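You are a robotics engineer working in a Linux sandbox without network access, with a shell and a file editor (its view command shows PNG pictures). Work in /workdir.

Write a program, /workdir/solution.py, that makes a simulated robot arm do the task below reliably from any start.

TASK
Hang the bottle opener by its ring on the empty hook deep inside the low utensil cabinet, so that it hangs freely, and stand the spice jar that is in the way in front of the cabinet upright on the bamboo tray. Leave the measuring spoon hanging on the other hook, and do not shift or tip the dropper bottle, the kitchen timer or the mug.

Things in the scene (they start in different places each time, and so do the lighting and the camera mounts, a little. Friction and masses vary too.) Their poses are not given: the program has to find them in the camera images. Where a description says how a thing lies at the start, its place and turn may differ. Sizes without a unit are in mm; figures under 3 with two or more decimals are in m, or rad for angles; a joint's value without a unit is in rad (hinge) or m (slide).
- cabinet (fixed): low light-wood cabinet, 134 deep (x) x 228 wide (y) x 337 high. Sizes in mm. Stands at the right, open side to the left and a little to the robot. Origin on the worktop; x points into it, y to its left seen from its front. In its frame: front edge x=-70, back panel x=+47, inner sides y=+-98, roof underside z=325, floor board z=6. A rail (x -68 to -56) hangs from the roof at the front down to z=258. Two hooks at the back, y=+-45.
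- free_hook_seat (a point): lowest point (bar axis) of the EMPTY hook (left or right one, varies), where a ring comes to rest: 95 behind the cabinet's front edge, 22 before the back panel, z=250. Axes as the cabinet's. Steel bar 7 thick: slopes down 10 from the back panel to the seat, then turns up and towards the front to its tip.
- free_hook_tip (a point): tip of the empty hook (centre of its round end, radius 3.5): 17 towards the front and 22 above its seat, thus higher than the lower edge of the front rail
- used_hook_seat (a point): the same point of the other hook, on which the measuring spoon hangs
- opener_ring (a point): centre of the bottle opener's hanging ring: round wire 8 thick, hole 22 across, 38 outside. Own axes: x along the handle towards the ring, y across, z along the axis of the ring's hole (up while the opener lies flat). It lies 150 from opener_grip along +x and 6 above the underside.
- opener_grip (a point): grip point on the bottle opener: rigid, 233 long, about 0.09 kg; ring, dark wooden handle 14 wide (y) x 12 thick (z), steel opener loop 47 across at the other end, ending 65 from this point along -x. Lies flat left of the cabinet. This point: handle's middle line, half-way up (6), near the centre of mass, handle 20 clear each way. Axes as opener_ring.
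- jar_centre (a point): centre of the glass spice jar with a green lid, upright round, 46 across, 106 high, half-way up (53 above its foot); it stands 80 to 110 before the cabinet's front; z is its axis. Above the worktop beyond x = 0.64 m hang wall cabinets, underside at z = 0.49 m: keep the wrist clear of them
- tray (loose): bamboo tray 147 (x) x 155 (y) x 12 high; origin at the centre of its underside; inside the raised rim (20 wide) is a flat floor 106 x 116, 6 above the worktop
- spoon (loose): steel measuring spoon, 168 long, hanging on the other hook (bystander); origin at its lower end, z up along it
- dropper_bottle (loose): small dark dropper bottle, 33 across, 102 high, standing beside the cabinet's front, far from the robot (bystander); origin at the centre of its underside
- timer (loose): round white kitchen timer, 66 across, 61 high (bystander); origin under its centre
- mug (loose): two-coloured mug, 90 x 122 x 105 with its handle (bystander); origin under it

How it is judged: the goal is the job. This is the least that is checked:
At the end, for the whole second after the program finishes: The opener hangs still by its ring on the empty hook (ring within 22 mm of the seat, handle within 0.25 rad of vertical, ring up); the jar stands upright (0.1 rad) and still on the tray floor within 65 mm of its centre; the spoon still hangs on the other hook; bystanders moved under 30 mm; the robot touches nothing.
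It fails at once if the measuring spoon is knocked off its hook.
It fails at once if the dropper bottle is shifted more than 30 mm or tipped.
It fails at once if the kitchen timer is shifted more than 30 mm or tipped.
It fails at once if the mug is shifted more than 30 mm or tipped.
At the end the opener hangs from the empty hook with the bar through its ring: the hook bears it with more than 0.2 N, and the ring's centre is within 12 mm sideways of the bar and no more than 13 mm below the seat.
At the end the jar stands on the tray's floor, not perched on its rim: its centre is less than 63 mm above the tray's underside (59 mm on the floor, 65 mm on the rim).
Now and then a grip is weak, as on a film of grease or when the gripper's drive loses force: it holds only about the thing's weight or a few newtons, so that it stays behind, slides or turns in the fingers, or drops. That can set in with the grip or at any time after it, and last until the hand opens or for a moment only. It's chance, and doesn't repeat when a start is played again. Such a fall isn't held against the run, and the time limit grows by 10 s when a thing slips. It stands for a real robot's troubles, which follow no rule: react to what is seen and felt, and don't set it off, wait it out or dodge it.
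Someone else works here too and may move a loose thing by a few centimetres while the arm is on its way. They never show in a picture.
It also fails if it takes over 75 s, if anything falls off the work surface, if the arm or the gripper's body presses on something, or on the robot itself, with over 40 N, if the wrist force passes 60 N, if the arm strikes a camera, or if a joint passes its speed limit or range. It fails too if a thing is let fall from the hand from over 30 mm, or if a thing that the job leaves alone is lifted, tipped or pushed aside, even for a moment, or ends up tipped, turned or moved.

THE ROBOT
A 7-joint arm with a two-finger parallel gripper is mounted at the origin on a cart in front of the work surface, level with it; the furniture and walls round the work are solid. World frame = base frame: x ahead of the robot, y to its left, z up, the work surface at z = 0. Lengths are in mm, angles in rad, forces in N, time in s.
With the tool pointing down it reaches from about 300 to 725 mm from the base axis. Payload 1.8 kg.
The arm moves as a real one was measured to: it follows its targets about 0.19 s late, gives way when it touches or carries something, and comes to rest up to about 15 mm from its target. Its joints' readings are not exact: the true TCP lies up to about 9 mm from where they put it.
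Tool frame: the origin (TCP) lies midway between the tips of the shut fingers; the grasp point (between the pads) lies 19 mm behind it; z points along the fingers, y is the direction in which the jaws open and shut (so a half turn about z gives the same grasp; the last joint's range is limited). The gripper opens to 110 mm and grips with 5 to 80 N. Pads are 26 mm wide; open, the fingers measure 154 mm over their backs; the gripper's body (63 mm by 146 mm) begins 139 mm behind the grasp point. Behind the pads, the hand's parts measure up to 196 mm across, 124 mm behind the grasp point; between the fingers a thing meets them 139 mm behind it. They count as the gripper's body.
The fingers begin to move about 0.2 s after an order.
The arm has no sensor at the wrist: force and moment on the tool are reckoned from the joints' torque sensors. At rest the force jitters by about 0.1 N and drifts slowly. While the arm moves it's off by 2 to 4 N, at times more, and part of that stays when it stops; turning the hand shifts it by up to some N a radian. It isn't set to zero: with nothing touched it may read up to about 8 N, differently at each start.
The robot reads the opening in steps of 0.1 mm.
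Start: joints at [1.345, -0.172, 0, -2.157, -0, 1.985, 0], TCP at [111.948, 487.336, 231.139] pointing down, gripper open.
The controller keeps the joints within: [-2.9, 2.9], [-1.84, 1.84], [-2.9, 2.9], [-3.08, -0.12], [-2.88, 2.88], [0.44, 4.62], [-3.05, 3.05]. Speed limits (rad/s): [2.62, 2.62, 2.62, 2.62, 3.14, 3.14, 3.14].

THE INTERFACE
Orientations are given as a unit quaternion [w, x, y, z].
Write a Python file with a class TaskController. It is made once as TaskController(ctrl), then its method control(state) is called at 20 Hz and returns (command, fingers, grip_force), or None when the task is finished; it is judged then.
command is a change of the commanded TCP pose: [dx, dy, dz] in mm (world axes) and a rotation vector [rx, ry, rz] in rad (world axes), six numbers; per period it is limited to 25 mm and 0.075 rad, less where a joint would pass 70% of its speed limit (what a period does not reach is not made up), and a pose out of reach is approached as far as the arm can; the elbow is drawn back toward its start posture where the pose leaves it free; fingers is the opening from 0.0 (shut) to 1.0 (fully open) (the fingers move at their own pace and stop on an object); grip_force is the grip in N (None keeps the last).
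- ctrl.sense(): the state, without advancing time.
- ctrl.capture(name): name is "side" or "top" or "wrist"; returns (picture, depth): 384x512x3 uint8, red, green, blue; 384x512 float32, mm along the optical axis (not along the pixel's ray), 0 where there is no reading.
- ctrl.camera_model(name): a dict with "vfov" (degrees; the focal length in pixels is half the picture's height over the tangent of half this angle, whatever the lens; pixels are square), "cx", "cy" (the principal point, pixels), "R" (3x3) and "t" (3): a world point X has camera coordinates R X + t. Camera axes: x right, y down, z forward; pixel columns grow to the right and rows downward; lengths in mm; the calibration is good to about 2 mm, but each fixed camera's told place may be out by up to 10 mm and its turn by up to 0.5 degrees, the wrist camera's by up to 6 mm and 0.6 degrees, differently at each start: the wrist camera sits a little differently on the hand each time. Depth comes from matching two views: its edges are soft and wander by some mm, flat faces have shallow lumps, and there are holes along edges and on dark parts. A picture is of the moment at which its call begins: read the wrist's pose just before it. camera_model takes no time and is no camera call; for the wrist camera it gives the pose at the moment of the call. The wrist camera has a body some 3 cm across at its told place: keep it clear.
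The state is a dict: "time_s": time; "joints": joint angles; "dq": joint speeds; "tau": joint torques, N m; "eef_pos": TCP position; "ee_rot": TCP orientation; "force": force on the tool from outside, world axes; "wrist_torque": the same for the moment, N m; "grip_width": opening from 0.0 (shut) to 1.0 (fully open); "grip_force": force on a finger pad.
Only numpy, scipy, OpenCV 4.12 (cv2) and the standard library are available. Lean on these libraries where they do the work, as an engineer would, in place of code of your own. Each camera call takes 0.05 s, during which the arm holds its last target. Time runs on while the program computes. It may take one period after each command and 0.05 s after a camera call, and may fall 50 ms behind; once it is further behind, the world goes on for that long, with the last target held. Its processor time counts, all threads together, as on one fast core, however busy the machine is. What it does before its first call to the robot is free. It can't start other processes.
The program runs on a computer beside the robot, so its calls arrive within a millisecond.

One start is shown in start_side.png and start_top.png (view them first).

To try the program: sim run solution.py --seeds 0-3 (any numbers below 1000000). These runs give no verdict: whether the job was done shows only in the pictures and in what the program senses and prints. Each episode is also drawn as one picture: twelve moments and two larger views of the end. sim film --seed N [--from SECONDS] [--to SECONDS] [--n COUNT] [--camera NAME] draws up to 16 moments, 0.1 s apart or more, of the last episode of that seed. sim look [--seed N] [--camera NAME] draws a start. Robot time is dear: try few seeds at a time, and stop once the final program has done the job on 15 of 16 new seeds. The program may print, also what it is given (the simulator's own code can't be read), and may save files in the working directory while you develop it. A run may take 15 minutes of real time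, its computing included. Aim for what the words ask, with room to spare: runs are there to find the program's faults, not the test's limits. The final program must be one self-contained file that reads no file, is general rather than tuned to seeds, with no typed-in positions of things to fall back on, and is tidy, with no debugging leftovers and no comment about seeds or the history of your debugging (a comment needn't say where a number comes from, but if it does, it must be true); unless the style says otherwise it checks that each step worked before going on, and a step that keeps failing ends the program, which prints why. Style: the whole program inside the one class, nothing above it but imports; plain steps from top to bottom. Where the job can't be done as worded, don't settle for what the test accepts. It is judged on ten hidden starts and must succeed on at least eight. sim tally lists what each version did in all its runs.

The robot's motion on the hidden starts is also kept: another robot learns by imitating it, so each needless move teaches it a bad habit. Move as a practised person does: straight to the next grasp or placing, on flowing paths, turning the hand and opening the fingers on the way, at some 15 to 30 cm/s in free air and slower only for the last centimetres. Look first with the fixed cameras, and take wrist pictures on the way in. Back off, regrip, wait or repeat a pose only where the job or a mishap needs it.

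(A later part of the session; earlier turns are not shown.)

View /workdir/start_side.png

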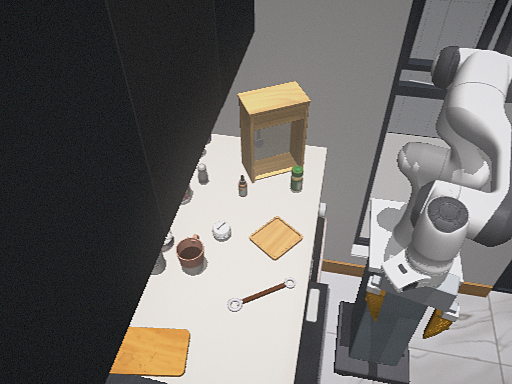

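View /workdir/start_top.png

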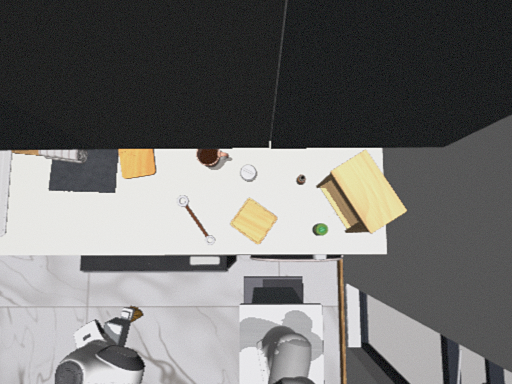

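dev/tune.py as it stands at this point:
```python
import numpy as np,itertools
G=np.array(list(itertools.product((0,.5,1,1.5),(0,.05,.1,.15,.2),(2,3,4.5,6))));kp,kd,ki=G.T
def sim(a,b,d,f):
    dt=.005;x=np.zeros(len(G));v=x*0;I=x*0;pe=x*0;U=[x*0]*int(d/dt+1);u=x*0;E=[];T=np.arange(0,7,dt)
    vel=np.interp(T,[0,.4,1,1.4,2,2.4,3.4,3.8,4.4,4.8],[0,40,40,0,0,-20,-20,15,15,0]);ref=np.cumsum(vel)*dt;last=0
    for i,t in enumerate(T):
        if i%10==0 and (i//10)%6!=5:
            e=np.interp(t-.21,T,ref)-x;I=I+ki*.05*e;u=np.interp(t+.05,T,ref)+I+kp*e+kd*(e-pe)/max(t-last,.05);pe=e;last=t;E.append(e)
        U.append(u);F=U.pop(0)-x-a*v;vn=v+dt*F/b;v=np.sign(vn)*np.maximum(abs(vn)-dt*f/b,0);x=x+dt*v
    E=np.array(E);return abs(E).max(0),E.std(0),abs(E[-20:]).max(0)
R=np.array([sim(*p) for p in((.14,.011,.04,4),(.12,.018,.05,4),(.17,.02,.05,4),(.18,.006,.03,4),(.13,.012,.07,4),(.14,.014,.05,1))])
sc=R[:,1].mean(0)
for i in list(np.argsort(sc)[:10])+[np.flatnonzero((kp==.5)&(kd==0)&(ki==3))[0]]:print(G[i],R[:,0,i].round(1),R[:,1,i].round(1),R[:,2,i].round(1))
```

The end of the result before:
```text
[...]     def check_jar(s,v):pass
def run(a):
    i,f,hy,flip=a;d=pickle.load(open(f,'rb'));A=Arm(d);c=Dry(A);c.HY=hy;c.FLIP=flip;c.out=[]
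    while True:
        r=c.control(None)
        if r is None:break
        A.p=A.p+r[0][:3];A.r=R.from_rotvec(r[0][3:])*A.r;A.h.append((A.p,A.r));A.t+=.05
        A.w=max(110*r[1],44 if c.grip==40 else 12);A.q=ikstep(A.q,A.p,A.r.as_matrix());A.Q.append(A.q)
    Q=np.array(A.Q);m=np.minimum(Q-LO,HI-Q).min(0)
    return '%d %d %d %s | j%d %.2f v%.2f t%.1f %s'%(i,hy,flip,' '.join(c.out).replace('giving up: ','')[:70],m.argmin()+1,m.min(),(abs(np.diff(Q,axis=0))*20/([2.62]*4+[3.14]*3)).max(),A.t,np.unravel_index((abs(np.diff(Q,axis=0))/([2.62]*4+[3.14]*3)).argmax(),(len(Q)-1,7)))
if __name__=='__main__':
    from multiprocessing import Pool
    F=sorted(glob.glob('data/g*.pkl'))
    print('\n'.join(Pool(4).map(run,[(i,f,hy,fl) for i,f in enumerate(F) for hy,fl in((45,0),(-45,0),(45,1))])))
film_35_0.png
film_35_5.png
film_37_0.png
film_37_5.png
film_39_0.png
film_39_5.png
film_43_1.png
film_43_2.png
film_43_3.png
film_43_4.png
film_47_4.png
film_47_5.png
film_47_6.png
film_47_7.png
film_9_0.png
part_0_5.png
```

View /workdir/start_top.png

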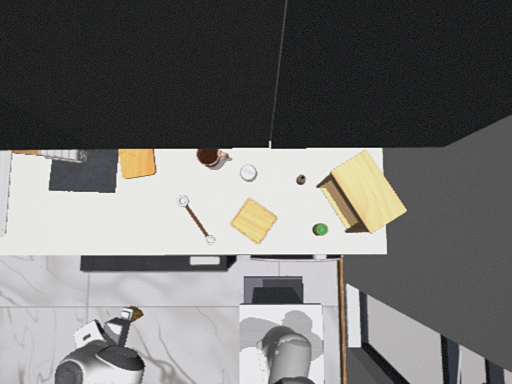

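```bash
cd /workdir && cat > dev/tune.py <<'E'
import numpy as np,itertools
G=np.array(list(itertools.product((0,.2,.35,.5,.7,1),(0,.02,.04,.07,.14),(1.5,2,3,4,4.8),(0,2,3))));kp,kd,ki,ff=G.T
def sim(a,b,d,f):
    dt=.005;x=np.zeros(len(G));v=x*0;I=x*0;pe=x*0;U=[x*0]*int(d/dt+1);u=x*0;E=[];T=np.arange(0,7,dt)
    vel=np.interp(T,[0,.4,1,1.4,2,2.4,3.4,3.8,4.4,4.8],[0,40,40,0,0,-20,-20,15,15,0]);ref=np.cumsum(vel)*dt;last=0
    for i,t in enumerate(T):
        if i%10==0 and (i//10)%6!=5:
            e=np.interp(t-.21,T,ref)-x;dd=np.interp(t+.05,T,ref)-np.interp(t-.21,T,ref);I=I+ki*.05*e/(1+(dd/25)**2);u=np.interp(t+.05,T,ref)+I+kp*e+kd*(e-pe)/max(t-last,.05)+ff*np.tanh(dd/3);pe=e;last=t;E.append(e)
        U.append(u);F=U.pop(0)-x-a*v;vn=v+dt*F/b;v=np.sign(vn)*np.maximum(abs(vn)-dt*f/b,0);x=x+dt*v
    E=np.array(E);return abs(E).max(0),E.std(0),abs(E[-20:]).max(0)
R=np.array([sim(*p) for p in((.12,.003,.11,4),(.12,.01,.10,4),(.11,.006,.12,3),(.13,.01,.11,2),(.12,.014,.11,3),(.12,.008,.11,1))])
sc=R[:,1].mean(0)
for i in list(np.argsort(sc)[:10])+[np.flatnonzero((kp==.5)&(kd==0)&(ki==3)&(ff==2))[0],np.flatnonzero((kp==1)&(kd==.14)&(ki==4.8)&(ff==2))[0]]:print(G[i],R[:,0,i].round(1),R[:,1,i].round(1),R[:,2,i].round(1))
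E
python3 dev/tune.py
```

```text
[0.2  0.14 4.8  3.  ] [1.7 2.1 1.4 1.2 1.6 1.8] [0.6 0.6 0.6 0.4 0.5 0.7] [0.3 0.3 0.2 0.5 0.2 0.4]
[0.5  0.07 4.8  3.  ] [2.7 2.7 1.6 1.2 1.7 1.8] [0.8 0.7 0.5 0.4 0.6 0.6] [0.1 0.4 0.5 0.3 0.1 0.1]
[0.35 0.14 4.8  3.  ] [1.8 2.  1.4 1.2 1.5 1.7] [0.7 0.6 0.6 0.4 0.6 0.6] [0.3 0.5 0.2 0.6 0.4 0.5]
[0.5  0.07 4.   3.  ] [2.5 2.6 1.6 1.1 1.7 1.9] [0.8 0.7 0.5 0.4 0.5 0.6] [0.2 0.6 0.6 0.3 0.1 0.5]
[0.35 0.07 4.8  3.  ] [2.7 2.6 1.8 1.1 1.7 1.9] [0.8 0.7 0.5 0.4 0.6 0.6] [0.1 0.5 0.3 0.5 0.3 0.1]
[0.7  0.07 4.   3.  ] [2.5 2.6 1.6 1.2 1.7 1.8] [0.8 0.7 0.5 0.3 0.6 0.6] [0.2 0.4 0.2 0.1 0.4 0.2]
[0.7  0.07 4.8  3.  ] [2.7 2.7 1.6 1.2 1.7 1.7] [0.7 0.8 0.5 0.3 0.7 0.6] [0.1 0.4 0.1 0.1 0.5 0.1]
[0.35 0.14 4.   3.  ] [1.8 2.  1.4 1.2 1.6 1.8] [0.7 0.6 0.6 0.4 0.5 0.7] [0.3 0.5 0.3 0.6 0.3 0.5]
[0.   0.14 4.8  3.  ] [1.7 2.3 1.9 1.1 1.6 1.9] [0.6 0.7 0.6 0.4 0.5 0.7] [0.3 0.2 0.3 0.6 0.1 0.5]
[0.2  0.14 4.   3.  ] [1.8 2.2 1.4 1.2 1.7 1.9] [0.6 0.7 0.6 0.4 0.5 0.7] [0.4 0.3 0.3 0.6 0.2 0.6]
[0.5 0.  3.  2. ] [3.7 3.4 2.8 1.5 2.7 1.1] [1.2 1.1 0.8 0.4 0.9 0.4] [0.3 0.3 0.2 0.4 0.1 0.2]
[1.   0.14 4.8  2.  ] [2.6 3.3 6.  1.6 3.3 1.9] [1.  1.1 1.8 0.6 1.  0.5] [0.1 1.  0.  0.2 0.2 0.2]
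```

```bash
cd /workdir && grep LOG dev/last.txt; python3 dev/lg.py p 18500038 1.5 3.4 8; cp dev/a.png dev/b.png; python3 dev/lg.py s 18500038 1.5 3.4 4;  sed -n 150,260p dev/last.txt | grep -v "DBG ring\|DBG jar"| cut -c1-200; cat dev/p13.py
```

View /workdir/dev/b.png

```text
    LOG 18500050
    LOG 18500038
    LOG 18500948
    LOG 18500808
1.50 [284.9 310.2 198.7] e [ 1.8 -2.7 -0.8] tr [-2.  0.  0.] F [-2. -3. -1.] q7 -0.50 w 84.0 g 0 
1.70 [324.6 270.9 193.8] e [ 4.1 -3.7  1.3] tr [-2.  0.  0.] F [-0.8 -1.7 -1.2] q7 -0.61 w 84.0 g 0 
1.90 [355.5 232.8 186.6] e [-2.3 -3.4  1.1] tr [-2.  1.  0.] F [-0.9 -3.1  0.2] q7 -0.74 w 84.0 g 0 
2.15 [403.4 183.8 176. ] e [-1.  -4.4 -0.6] tr [-2.  1.  0.] F [ 0.  -4.1 -1.5] q7 -0.89 w 84.0 g 0 
2.40 [447.9 141.3 168.5] e [-3.2  1.2  0.8] tr [-2.  1.  0.] F [ 0.  -3.5  0.1] q7 -1.04 w 84.0 g 0 
2.65 [496.3  89.3 160.5] e [-1.5 -2.6  1.6] tr [-1.  1.  0.] F [ 0.8 -3.8 -0.6] q7 -1.20 w 84.0 g 0 
2.85 [526.7  48.3 151.8] e [-5.3 -8.1  1. ] tr [-1.  3. -0.] F [ 0.  -3.5 -0. ] q7 -1.32 w 84.0 g 0 
3.20 [547.7  33.7 120.9] e [ 0.6 -3.5  2.5] tr [-1.  1. -0.] F [ 1.2 -4.7 -0.9] q7 -1.40 w 84.0 g 0 
3.40 [545.   40.1 113.9] e [-2.1  2.9 -4.5] tr [2. 3. 3.] F [-0.3 -3.9 -3.4] q7 -1.39 w 84.0 g 0 
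    9.4 s: DBG route 1 room 21
    10.6 s: DBG opener change [ 9.18  3.33  3.95 -0.  ] [296, 600]
    10.9 s: DBG opener change [-0.88  1.96 -0.24  0.01] [297, 664]
    12.8 s: no firm grip on the opener: 60 N at 7 mm
    13.3 s: DBG route 1 room 75
    14.6 s: DBG route 1 room 7
    17.4 s: the wrist camera has not made out the cabinet
    23.5 s: DBG seat True [4.4 1.3 4.1] [ 1.09e+02 -1.00e-01 -5.26e+01] [645, 0, 623, 851, 37, 0]
    25.1 s: the opener does not hang on the hook
    26.1 s: DBG route 2 room 4
    28.9 s: giving up: the opener is lost
seed 7: ran (24.15 s)
  peaks (forces smoothed over 0.04 s; joint_speed as a share of its limit): {'wrist_N': 7.03, 'joint_speed': 0.57}
  printed:
    LOG 18500808
    0.1 s: DBG route 1 room 34
    3.0 s: the jar is not where it was
    3.2 s: DBG route 1 room 32
    5.8 s: DBG route 1 room 36
    9.8 s: DBG placed 4.1 58.5 [-0.02  0.01  1.  ]
    9.8 s: DBG route 1 room 25
    11.2 s: DBG opener change [ 4.7  -2.61  6.33 -0.01] [497, 246]
    11.4 s: DBG opener change [-1.41 -0.03 -0.72  0.02] [480, 275]
    13.1 s: DBG route 1 room 7
    20.6 s: DBG seat True [-0.1  0.5 -3.1] [111.2  -1.2 -33.1] [1612, 0, 388, 668, 0, 0]
    22.9 s: DBG swing [0.02  0.009] [[0.009, -0.018, -0.02, -0.001, 0.012], [-0.003, -0.015, -0.012, -0.0, 0.002]]
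    22.9 s: the jar stands on the tray and the opener hangs on its hook
seed 4 drawn, picture: /workdir/pics/film_47_4.png
seed 5 drawn, picture: /workdir/pics/film_47_5.png
seed 6 drawn, picture: /workdir/pics/film_47_6.png
seed 7 drawn, picture: /workdir/pics/film_47_7.png
4 run
import sys;sys.path.insert(0,'dev')
from lg import *
S,P=load(sys.argv[1])
for p in P:
    t=p[1]['time_s']
    if p[0]=='wrist' and float(sys.argv[2])<t<float(sys.argv[3]):
        c=ctl(S,P,t);c.dbg='';v=c.look('wrist');t0=time.process_time();r=eval(sys.argv[4]);print('%.2f'%t,'%.0fms'%(1e3*(time.process_time()-t0)),r,c.dbg)
```

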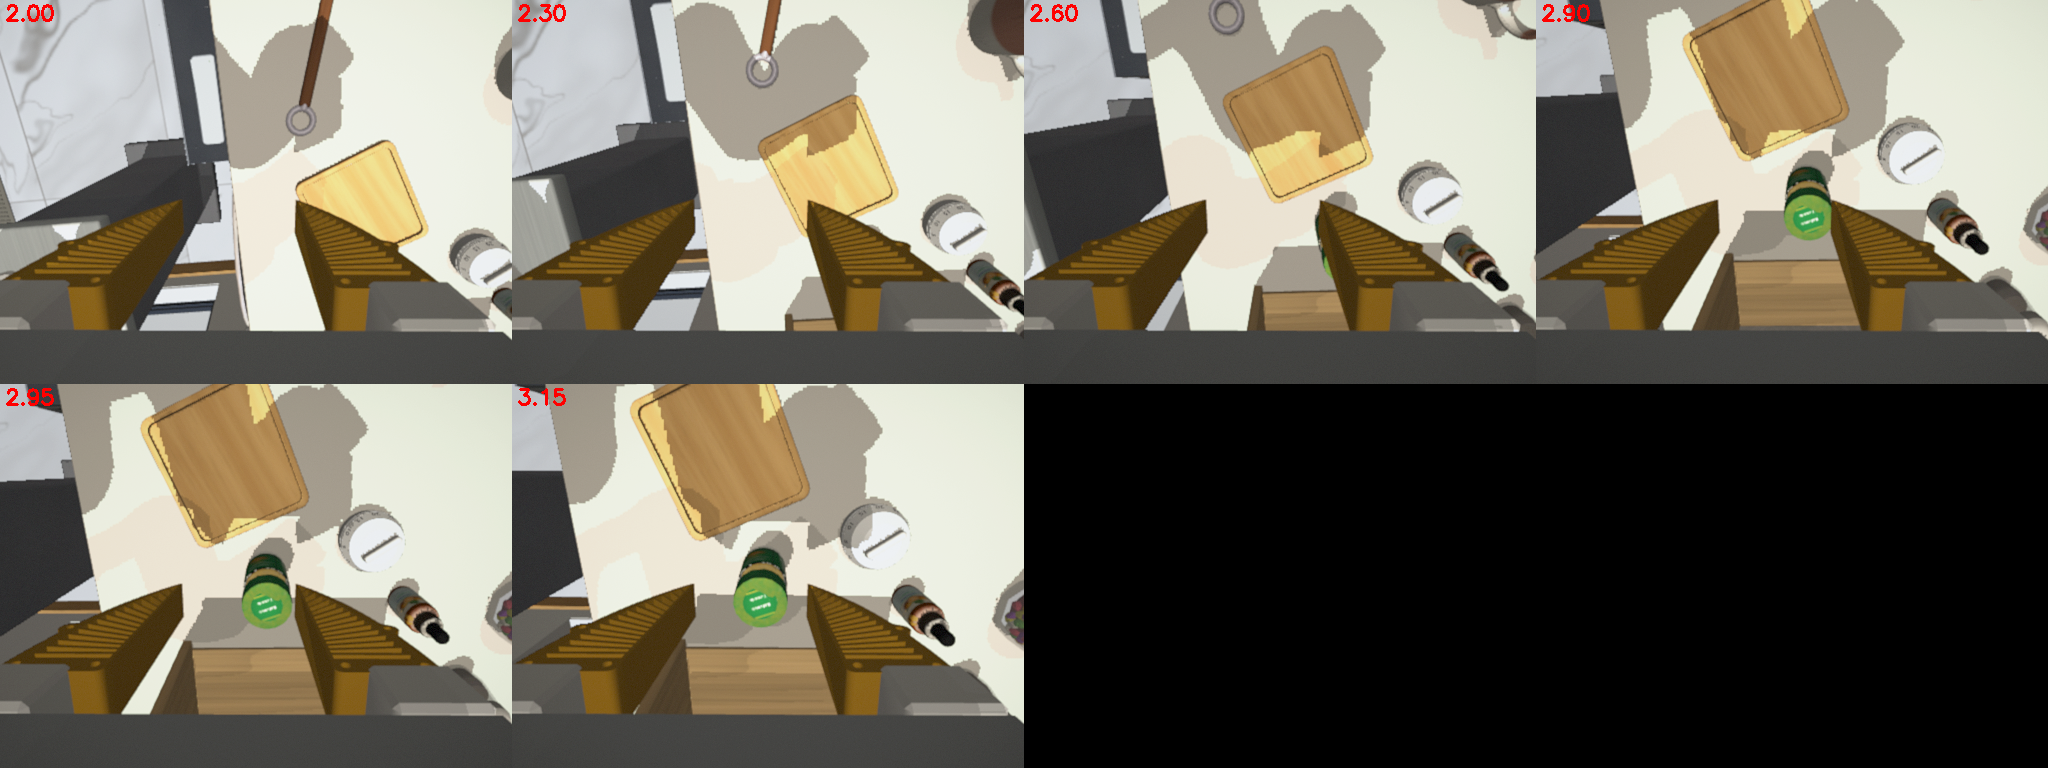

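```bash
cd /workdir && python3 dev/lg.py s 18500948 11.2 15.5 2; python3 dev/lg.py p 18500948 12.5 25.5 12; grep -n "DBG ring" dev/last.txt | sed -n 70,110p | cut -c1-140
```

View /workdir/dev/a.png

```text
11.20 [480.4 210.2  69.3] e [4.3 4.4 7.2] tr [-2.  1.  2.] F [-2.8 -3.3  1.9] q7 2.03 w 50.0 g 0 [-429.6   98.6   72.1]
11.30 [474.4 207.8  51.9] e [-2.5  1.1  5.2] tr [-2.  0.  1.] F [-5.4 -3.1  1.3] q7 2.02 w 50.0 g 0 [-430.7   92.2   54.9]
11.40 [467.  207.7  32.9] e [-9.6  0.4 -0.5] tr [1. 0. 1.] F [-5.7 -2.8 -0.5] q7 2.01 w 50.0 g 0 [-434.6   85.6   36.2]
11.50 [472.2 214.1  23.4] e [-4.2  6.2 -0.8] tr [ 3. -2.  1.] F [-5.2 -1.5 -0.8] q7 1.95 w 50.0 g 0 [-437.8   92.9   26.5]
11.60 [473.  211.7  18. ] e [-3.4  3.7 -1. ] tr [ 4. -4.  2.] F [-4.9 -1.9 -0.8] q7 1.93 w 50.0 g 0 [-435.4   92.5   21.1]
11.70 [473.7 207.2  15.3] e [-2.7 -0.7 -0. ] tr [ 5. -4.  2.] F [-5.2 -2.2  1.5] q7 1.93 w 50.0 g 0 [-431.3   90.8   18.4]
11.80 [475.4 209.   14.3] e [-1.   1.   2.8] tr [ 6. -4.  1.] F [-5.2 -3.5  0.7] q7 1.90 w 50.0 g 0 [-432.    93.1   17.3]
11.90 [475.7 209.6  11.1] e [-0.7  1.6  2.5] tr [ 6. -4. -0.] F [-6.  -1.5  0.8] q7 1.87 w 50.0 g 0 [-432.4   93.5   14.1]
12.00 [473.2 208.6   6.5] e [-3.2  0.6 -0.7] tr [ 8. -5. -0.] F [-5.7 -0.5  0.2] q7 1.89 w 50.0 g 0 [-432.8   91.     9.5]
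12.10 [475.4 209.    6.3] e [-1.   1.1 -0.5] tr [ 8. -5. -0.] F [-7.3 -2.9 -0.5] q7 1.88 w 50.0 g 0 [-432.2   92.9    9.2]
12.20 [479.2 207.9   7.8] e [ 2.8 -0.1  1. ] tr [ 8. -5. -0.] F [-6.3 -3.1 -0.9] q7 1.86 w 50.0 g 0 [-429.3   95.7   10.6]
12.30 [478.8 208.    7.6] e [2.5 0.  0.8] tr [ 8. -5. -0.] F [-6.  -3.1 -0.2] q7 1.87 w 40.9 g 0 [-429.6   95.5   10.4]
12.40 [477.9 210.4   7.3] e [1.5 2.4 0.5] tr [ 8. -5. -0.] F [-6.9 -2.8  1.6] q7 1.88 w 9.1 g 53 [-432.2   95.7   10.2]
12.50 [478.  209.9   7.3] e [1.6 1.9 0.5] tr [ 8. -5. -0.] F [-5.5 -2.4  1.6] q7 1.87 w 6.9 g 60 [-431.6   95.7   10.2]
12.60 [478.6 208.3   7.2] e [2.2 0.4 0.4] tr [ 8. -5. -0.] F [-4.2 -2.8  1.5] q7 1.87 w 8.3 g 34 [-430.    95.4   10.1]
12.70 [478.5 208.6   7.2] e [2.1 0.6 0.4] tr [ 8. -5. -0.] F [-4.2 -3.9  0.7] q7 1.87 w 11.4 g 16 [-430.2   95.4   10.1]
12.80 [478.1 209.4   7.2] e [1.7 1.5 0.4] tr [ 8. -5. -0.] F [-4.1 -3.4 -0. ] q7 1.87 w 34.7 g 0 [-431.2   95.5   10.1]
12.90 [478.1 209.6   7.2] e [1.7 1.6 0.4] tr [ 7. -6. -1.] F [-4.2 -2.7 -0.5] q7 1.87 w 42.9 g 0 [-431.3   95.5   10.1]
13.00 [478.4 208.8   7.2] e [2.  0.8 0.4] tr [ 6. -6. -1.] F [-4.4 -2.3 -0.3] q7 1.87 w 43.9 g 0 [-430.5   95.4   10. ]
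13.15 [478.3 209.1   7.2] e [1.9 1.1 0.4] tr [ 5. -7. -1.] F [-3.9 -2.6 -1. ] q7 1.87 w 64.0 g 0 [-430.8   95.5   10. ]
13.25 [477.8 210.3   7.2] e [1.4 2.3 0.4] tr [ 4. -8. -1.] F [-3.7 -2.9 -0.4] q7 1.87 w 69.3 g 0 [-432.1   95.6   10.1]
13.40 [477.8 209.1   6.9] e [1.4 1.1 0.1] tr [ 4. -8. -1.] F [-3.9 -2.5 -0.9] q7 1.87 w 70.0 g 0 [-431.1   95.     9.8]
13.50 [477.9 207.8   6.7] e [ 1.5 -0.2 -0.1] tr [ 3. -8. -1.] F [-4.3 -2.6 -0.9] q7 1.87 w 70.0 g 0 [-429.9   94.5    9.5]
13.60 [477.7 208.8   6.7] e [ 1.3  0.8 -0.1] tr [ 2. -9. -1.] F [-4.7 -3.4 -0.1] q7 1.87 w 61.1 g 0 [-430.8   94.9    9.6]
13.70 [477.4 210.1   6.7] e [ 0.9  2.2 -0.1] tr [ 2. -9. -1.] F [-4.7 -3.4 -0.2] q7 1.88 w 51.4 g 0 [-432.1   95.2    9.6]
13.80 [477.5 209.    6.5] e [ 0.6  1.  -0.4] tr [  2. -10.  -1.] F [-5.5 -2.8  0.4] q7 1.88 w 50.2 g 0 [-431.1   94.7    9.3]
13.90 [478.3 206.8   6.4] e [ 0.9 -1.3 -0.6] tr [  1. -10.  -1.] F [-4.7 -3.3 -0. ] q7 1.88 w 50.0 g 0 [-428.7   94.4    9.2]
14.00 [478.2 207.1   6.4] e [ 0.1 -0.9 -0.6] tr [ 1. -9. -0.] F [-4.6 -3.4 -0.9] q7 1.88 w 50.0 g 0 [-429.1   94.4    9.2]
14.10 [477.4 208.8   6.4] e [-0.9  0.8 -0.7] tr [ 1. -9. -0.] F [-5.  -2.5 -0.4] q7 1.88 w 50.0 g 0 [-431.    94.6    9.3]
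14.20 [477.7 208.3   6.4] e [-0.7  0.3 -0.7] tr [ 1. -9. -0.] F [-4.8 -1.9 -0.7] q7 1.88 w 50.0 g 0 [-430.4   94.6    9.3]
14.30 [478.3 206.7   6.4] e [-0.  -1.4 -0.7] tr [ 1. -9. -0.] F [-4.9 -1.8 -0.1] q7 1.88 w 50.0 g 0 [-428.7   94.4    9.2]
14.40 [478.1 207.2   6.4] e [-0.3 -0.8 -0.7] tr [ 1. -9. -0.] F [-4.6 -2.2 -0.1] q7 1.88 w 24.1 g 0 [-429.3   94.4    9.2]
14.50 [477.4 208.9   6.4] e [-1.   0.9 -0.7] tr [ 1. -9. -0.] F [-5.4 -2.4  0.2] q7 1.88 w 7.6 g 60 [-431.1   94.6    9.3]
14.65 [477.9 207.7   6.4] e [-0.5 -0.4 -0.7] tr [ 1. -9.  0.] F [-5.7 -1.5  0.9] q7 1.88 w 7.5 g 60 [-367.3   -2.2    6.9]
14.75 [478.3 206.7   6.4] e [-0.1 -1.3 -0.7] tr [ 1. -9.  0.] F [-5.3 -2.5  0.8] q7 1.88 w 7.5 g 60 [-366.3   -2.3    7. ]
14.90 [478.2 207.8   7.1] e [-0.2 -0.3 -0.6] tr [ 2. -8.  1.] F [-5.7 -1.4 -0.3] q7 1.89 w 7.5 g 60 [-366.9   -1.6    8.1]
15.00 [480.  207.9  10.1] e [ 1.6 -0.1 -2.3] tr [ 1. -8.  1.] F [-5.5 -2.8 -3.4] q7 1.91 w 7.5 g 60 [-366.6   -0.3   11. ]
15.10 [481.2 208.   18.1] e [ 2.8 -0.1 -5.4] tr [ 1. -8.  1.] F [-4.3 -2.  -4.3] q7 1.93 w 7.5 g 60 [-365.5    1.2   19.2]
15.25 [479.1 209.7  48.2] e [ 0.7  1.7 -4.3] tr [ 1. -9.  1.] F [-4.9 -1.2 -2.3] q7 2.01 w 7.4 g 60 [-366.9    1.2   51.7]
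15.35 [483.8 208.   74.9] e [4.7 1.2 0.8] tr [ 1. -9.  1.] F [-4.6 -1.3 -0.3] q7 2.05 w 7.5 g 60 [-362.2    5.2   77.8]
15.50 [478.3 197.8  99.8] e [-4.6 -1.7  1.2] tr [ 1. -9.  1.] F [-6.4 -2.6 -0.3] q7 2.08 w 7.5 g 60 [-350.7   -0.4  107.2]
159:    15.8 s: DBG ring [114.2   0.4 -38.5] 0.29 g60 w7.5 tip [ 600.5 -223.5  282. ] at [-306.1    9.4  146.4]
160:    16.1 s: DBG ring [ 1.115e+02 -1.000e-01 -4.700e+01] 0.37 g60 w6.9 tip [ 600.2 -223.6  282.1] at [-263.6   22.1  180.6]
161:    16.4 s: DBG ring [111.6  -0.2 -46.5] 0.36 g60 w6.9 tip [ 600.1 -223.9  282.1] at [-233.5   28.6  205.2]
162:    16.7 s: DBG ring [ 1.116e+02 -1.000e-01 -4.670e+01] 0.37 g60 w6.9 tip [ 600.2 -224.3  281.9] at [-202.7   27.5  211.4]
163:    17.0 s: DBG ring [ 1.116e+02 -1.000e-01 -4.650e+01] 0.36 g60 w6.9 tip [ 600.4 -224.3  281.7] at [-170.8   11.6  218.1]
164:    17.3 s: DBG ring [111.7  -0.2 -46.1] 0.36 g60 w6.9 tip [ 606.  -217.8  281.1] at [-131.4   -9.3  224.3]
166:    18.4 s: DBG ring [111.6  -0.3 -46.7] 0.37 g60 w6.9 tip [ 605.9 -217.5  280.9] at [-151.8    1.4  225.9]
167:    18.8 s: DBG ring [111.5  -0.3 -46.6] 0.37 g60 w6.9 tip [ 605.8 -217.4  280.7] at [-117.5  -10.2  231.4]
168:    19.1 s: DBG ring [111.6  -0.2 -46.3] 0.36 g60 w6.9 tip [ 605.3 -217.6  280.3] at [-69.1  -6.6 231.4]
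169:    19.4 s: DBG ring [ 1.117e+02 -1.000e-01 -4.660e+01] 0.37 g60 w6.9 tip [ 604.7 -217.6  279.8] at [-37.2  -0.4 234.6]
170:    19.6 s: DBG ring [ 1.117e+02 -1.000e-01 -4.670e+01] 0.37 g60 w6.9 tip [ 604.6 -217.8  279.7] at [-18.    1.3 256.1]
171:    19.9 s: DBG ring [ 1.117e+02 -1.000e-01 -4.670e+01] 0.37 g60 w6.9 tip [ 604.3 -218.6  280. ] at [-14.8   3.7 283.9]
172:    20.2 s: DBG ring [ 1.115e+02 -1.000e-01 -4.710e+01] 0.37 g60 w6.9 tip [ 604.4 -218.4  280.2] at [-17.4   3.2 282.1]
173:    20.6 s: DBG ring [ 1.117e+02 -1.000e-01 -4.660e+01] 0.37 g60 w6.9 tip [ 604.4 -218.2  280.1] at [ -8.   -6.9 280.1]
174:    20.9 s: DBG ring [ 1.114e+02 -1.000e-01 -4.730e+01] 0.38 g60 w6.9 tip [ 604.2 -218.5  279.9] at [ 2.000e-01 -3.100e+00  2.732e+02]
175:    21.1 s: DBG ring [ 1.108e+02 -1.000e-01 -4.870e+01] 0.39 g60 w6.9 tip [ 604.1 -218.1  279.5] at [  6.4   0.5 266.6]
176:    21.4 s: DBG ring [ 1.075e+02 -1.000e-01 -5.550e+01] 0.47 g60 w6.9 tip [ 603.6 -217.   279.4] at [ 10.4  -2.1 263.8]
177:    21.8 s: DBG ring [ 1.101e+02 -1.000e-01 -5.030e+01] 0.41 g60 w6.9 tip [ 603.6 -217.2  279.1] at [ 18.    0.8 256.1]
178:    22.1 s: DBG ring [ 1.101e+02 -1.000e-01 -5.030e+01] 0.41 g60 w6.9 tip [ 603.7 -217.3  278.6] at [ 23.6   4.3 256.8]
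179:    22.4 s: DBG ring [ 1.061e+02 -1.000e-01 -5.820e+01] 0.51 g60 w6.9 tip [ 603.7 -216.8  278. ] at [ 18.8  -2.3 257.2]
208:    13.3 s: DBG ring [111.4  -1.  -35.4] 0.29 g60 w10.5 tip [ 464.  -161.9  278.8] at [-220.1  -23.6    6.8]
209:    13.7 s: DBG ring [111.   -1.2 -35.4] 0.29 g60 w10.5 tip [ 464.1 -162.5  278.5] at [-224.5  -24.3   36.7]
210:    13.9 s: DBG ring [111.   -1.1 -35.4] 0.29 g60 w10.5 tip [ 464.2 -162.3  279. ] at [-208.5  -22.   102.1]
211:    14.2 s: DBG ring [110.9  -1.2 -35.5] 0.29 g60 w10.5 tip [ 463.2 -162.8  279.7] at [-197.   -26.2  149.2]
212:    14.6 s: DBG ring [111.   -1.1 -35.4] 0.29 g60 w10.5 tip [ 462.5 -163.1  280.1] at [-176.8  -30.3  182. ]
213:    14.8 s: DBG ring [110.9  -1.1 -35.1] 0.29 g60 w10.5 tip [ 462.  -163.2  280.3] at [-169.   -22.5  205.2]
214:    15.2 s: DBG ring [111.   -1.1 -35.2] 0.29 g60 w10.5 tip [ 464.6 -157.4  279.9] at [-150.5  -11.8  222.5]
215:    15.4 s: DBG ring [111.   -1.2 -35.1] 0.29 g60 w10.5 tip [ 464.7 -157.5  279.5] at [-126.9    1.   219.4]
216:    15.8 s: DBG ring [111.   -1.2 -35. ] 0.29 g60 w10.5 tip [ 464.4 -157.7  279.6] at [-94.9   2.2 224.2]
217:    16.1 s: DBG ring [110.7  -1.2 -35. ] 0.29 g60 w10.5 tip [ 464.5 -157.4  279.7] at [-45.5   0.7 226.4]
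218:    16.4 s: DBG ring [110.7  -1.2 -35. ] 0.29 g60 w10.5 tip [ 464.3 -158.   279.9] at [-22.7  -0.6 245.7]
219:    16.6 s: DBG ring [110.7  -1.2 -35.1] 0.29 g60 w10.5 tip [ 463.9 -158.4  280.6] at [-19.1  -4.5 278.2]
220:    16.9 s: DBG ring [110.6  -1.2 -35.4] 0.29 g60 w10.5 tip [ 464.1 -158.4  280.8] at [-1.52e+01  2.00e-01  2.80e+02]
221:    17.2 s: DBG ring [110.6  -1.2 -35.5] 0.29 g60 w10.5 tip [ 464.  -158.4  280.8] at [-12.    0.5 280.7]
222:    17.6 s: DBG ring [110.4  -1.2 -36.1] 0.30 g60 w10.5 tip [ 464.  -158.5  280.7] at [ -4.9   0.6 274.4]
223:    17.9 s: DBG ring [110.8  -1.2 -35. ] 0.29 g60 w10.5 tip [ 464.1 -158.4  280.7] at [  7.9   1.5 266.8]
224:    18.1 s: DBG ring [111.3  -1.2 -33.4] 0.27 g60 w10.5 tip [ 464.  -158.1  280.7] at [ 18.6  -0.9 262.8]
225:    18.4 s: DBG ring [110.6  -1.2 -35.4] 0.29 g60 w10.5 tip [ 464.4 -156.8  280.8] at [ 22.3  -2.7 253.7]
226:    18.8 s: DBG ring [110.4  -1.2 -36.2] 0.30 g60 w10.5 tip [ 464.7 -156.6  280.9] at [ 19.7  -2.  254.5]
227:    19.1 s: DBG ring [110.8  -1.2 -35.1] 0.29 g60 w10.5 tip [ 464.9 -157.   280.9] at [ 23.8  -2.2 249.2]
```

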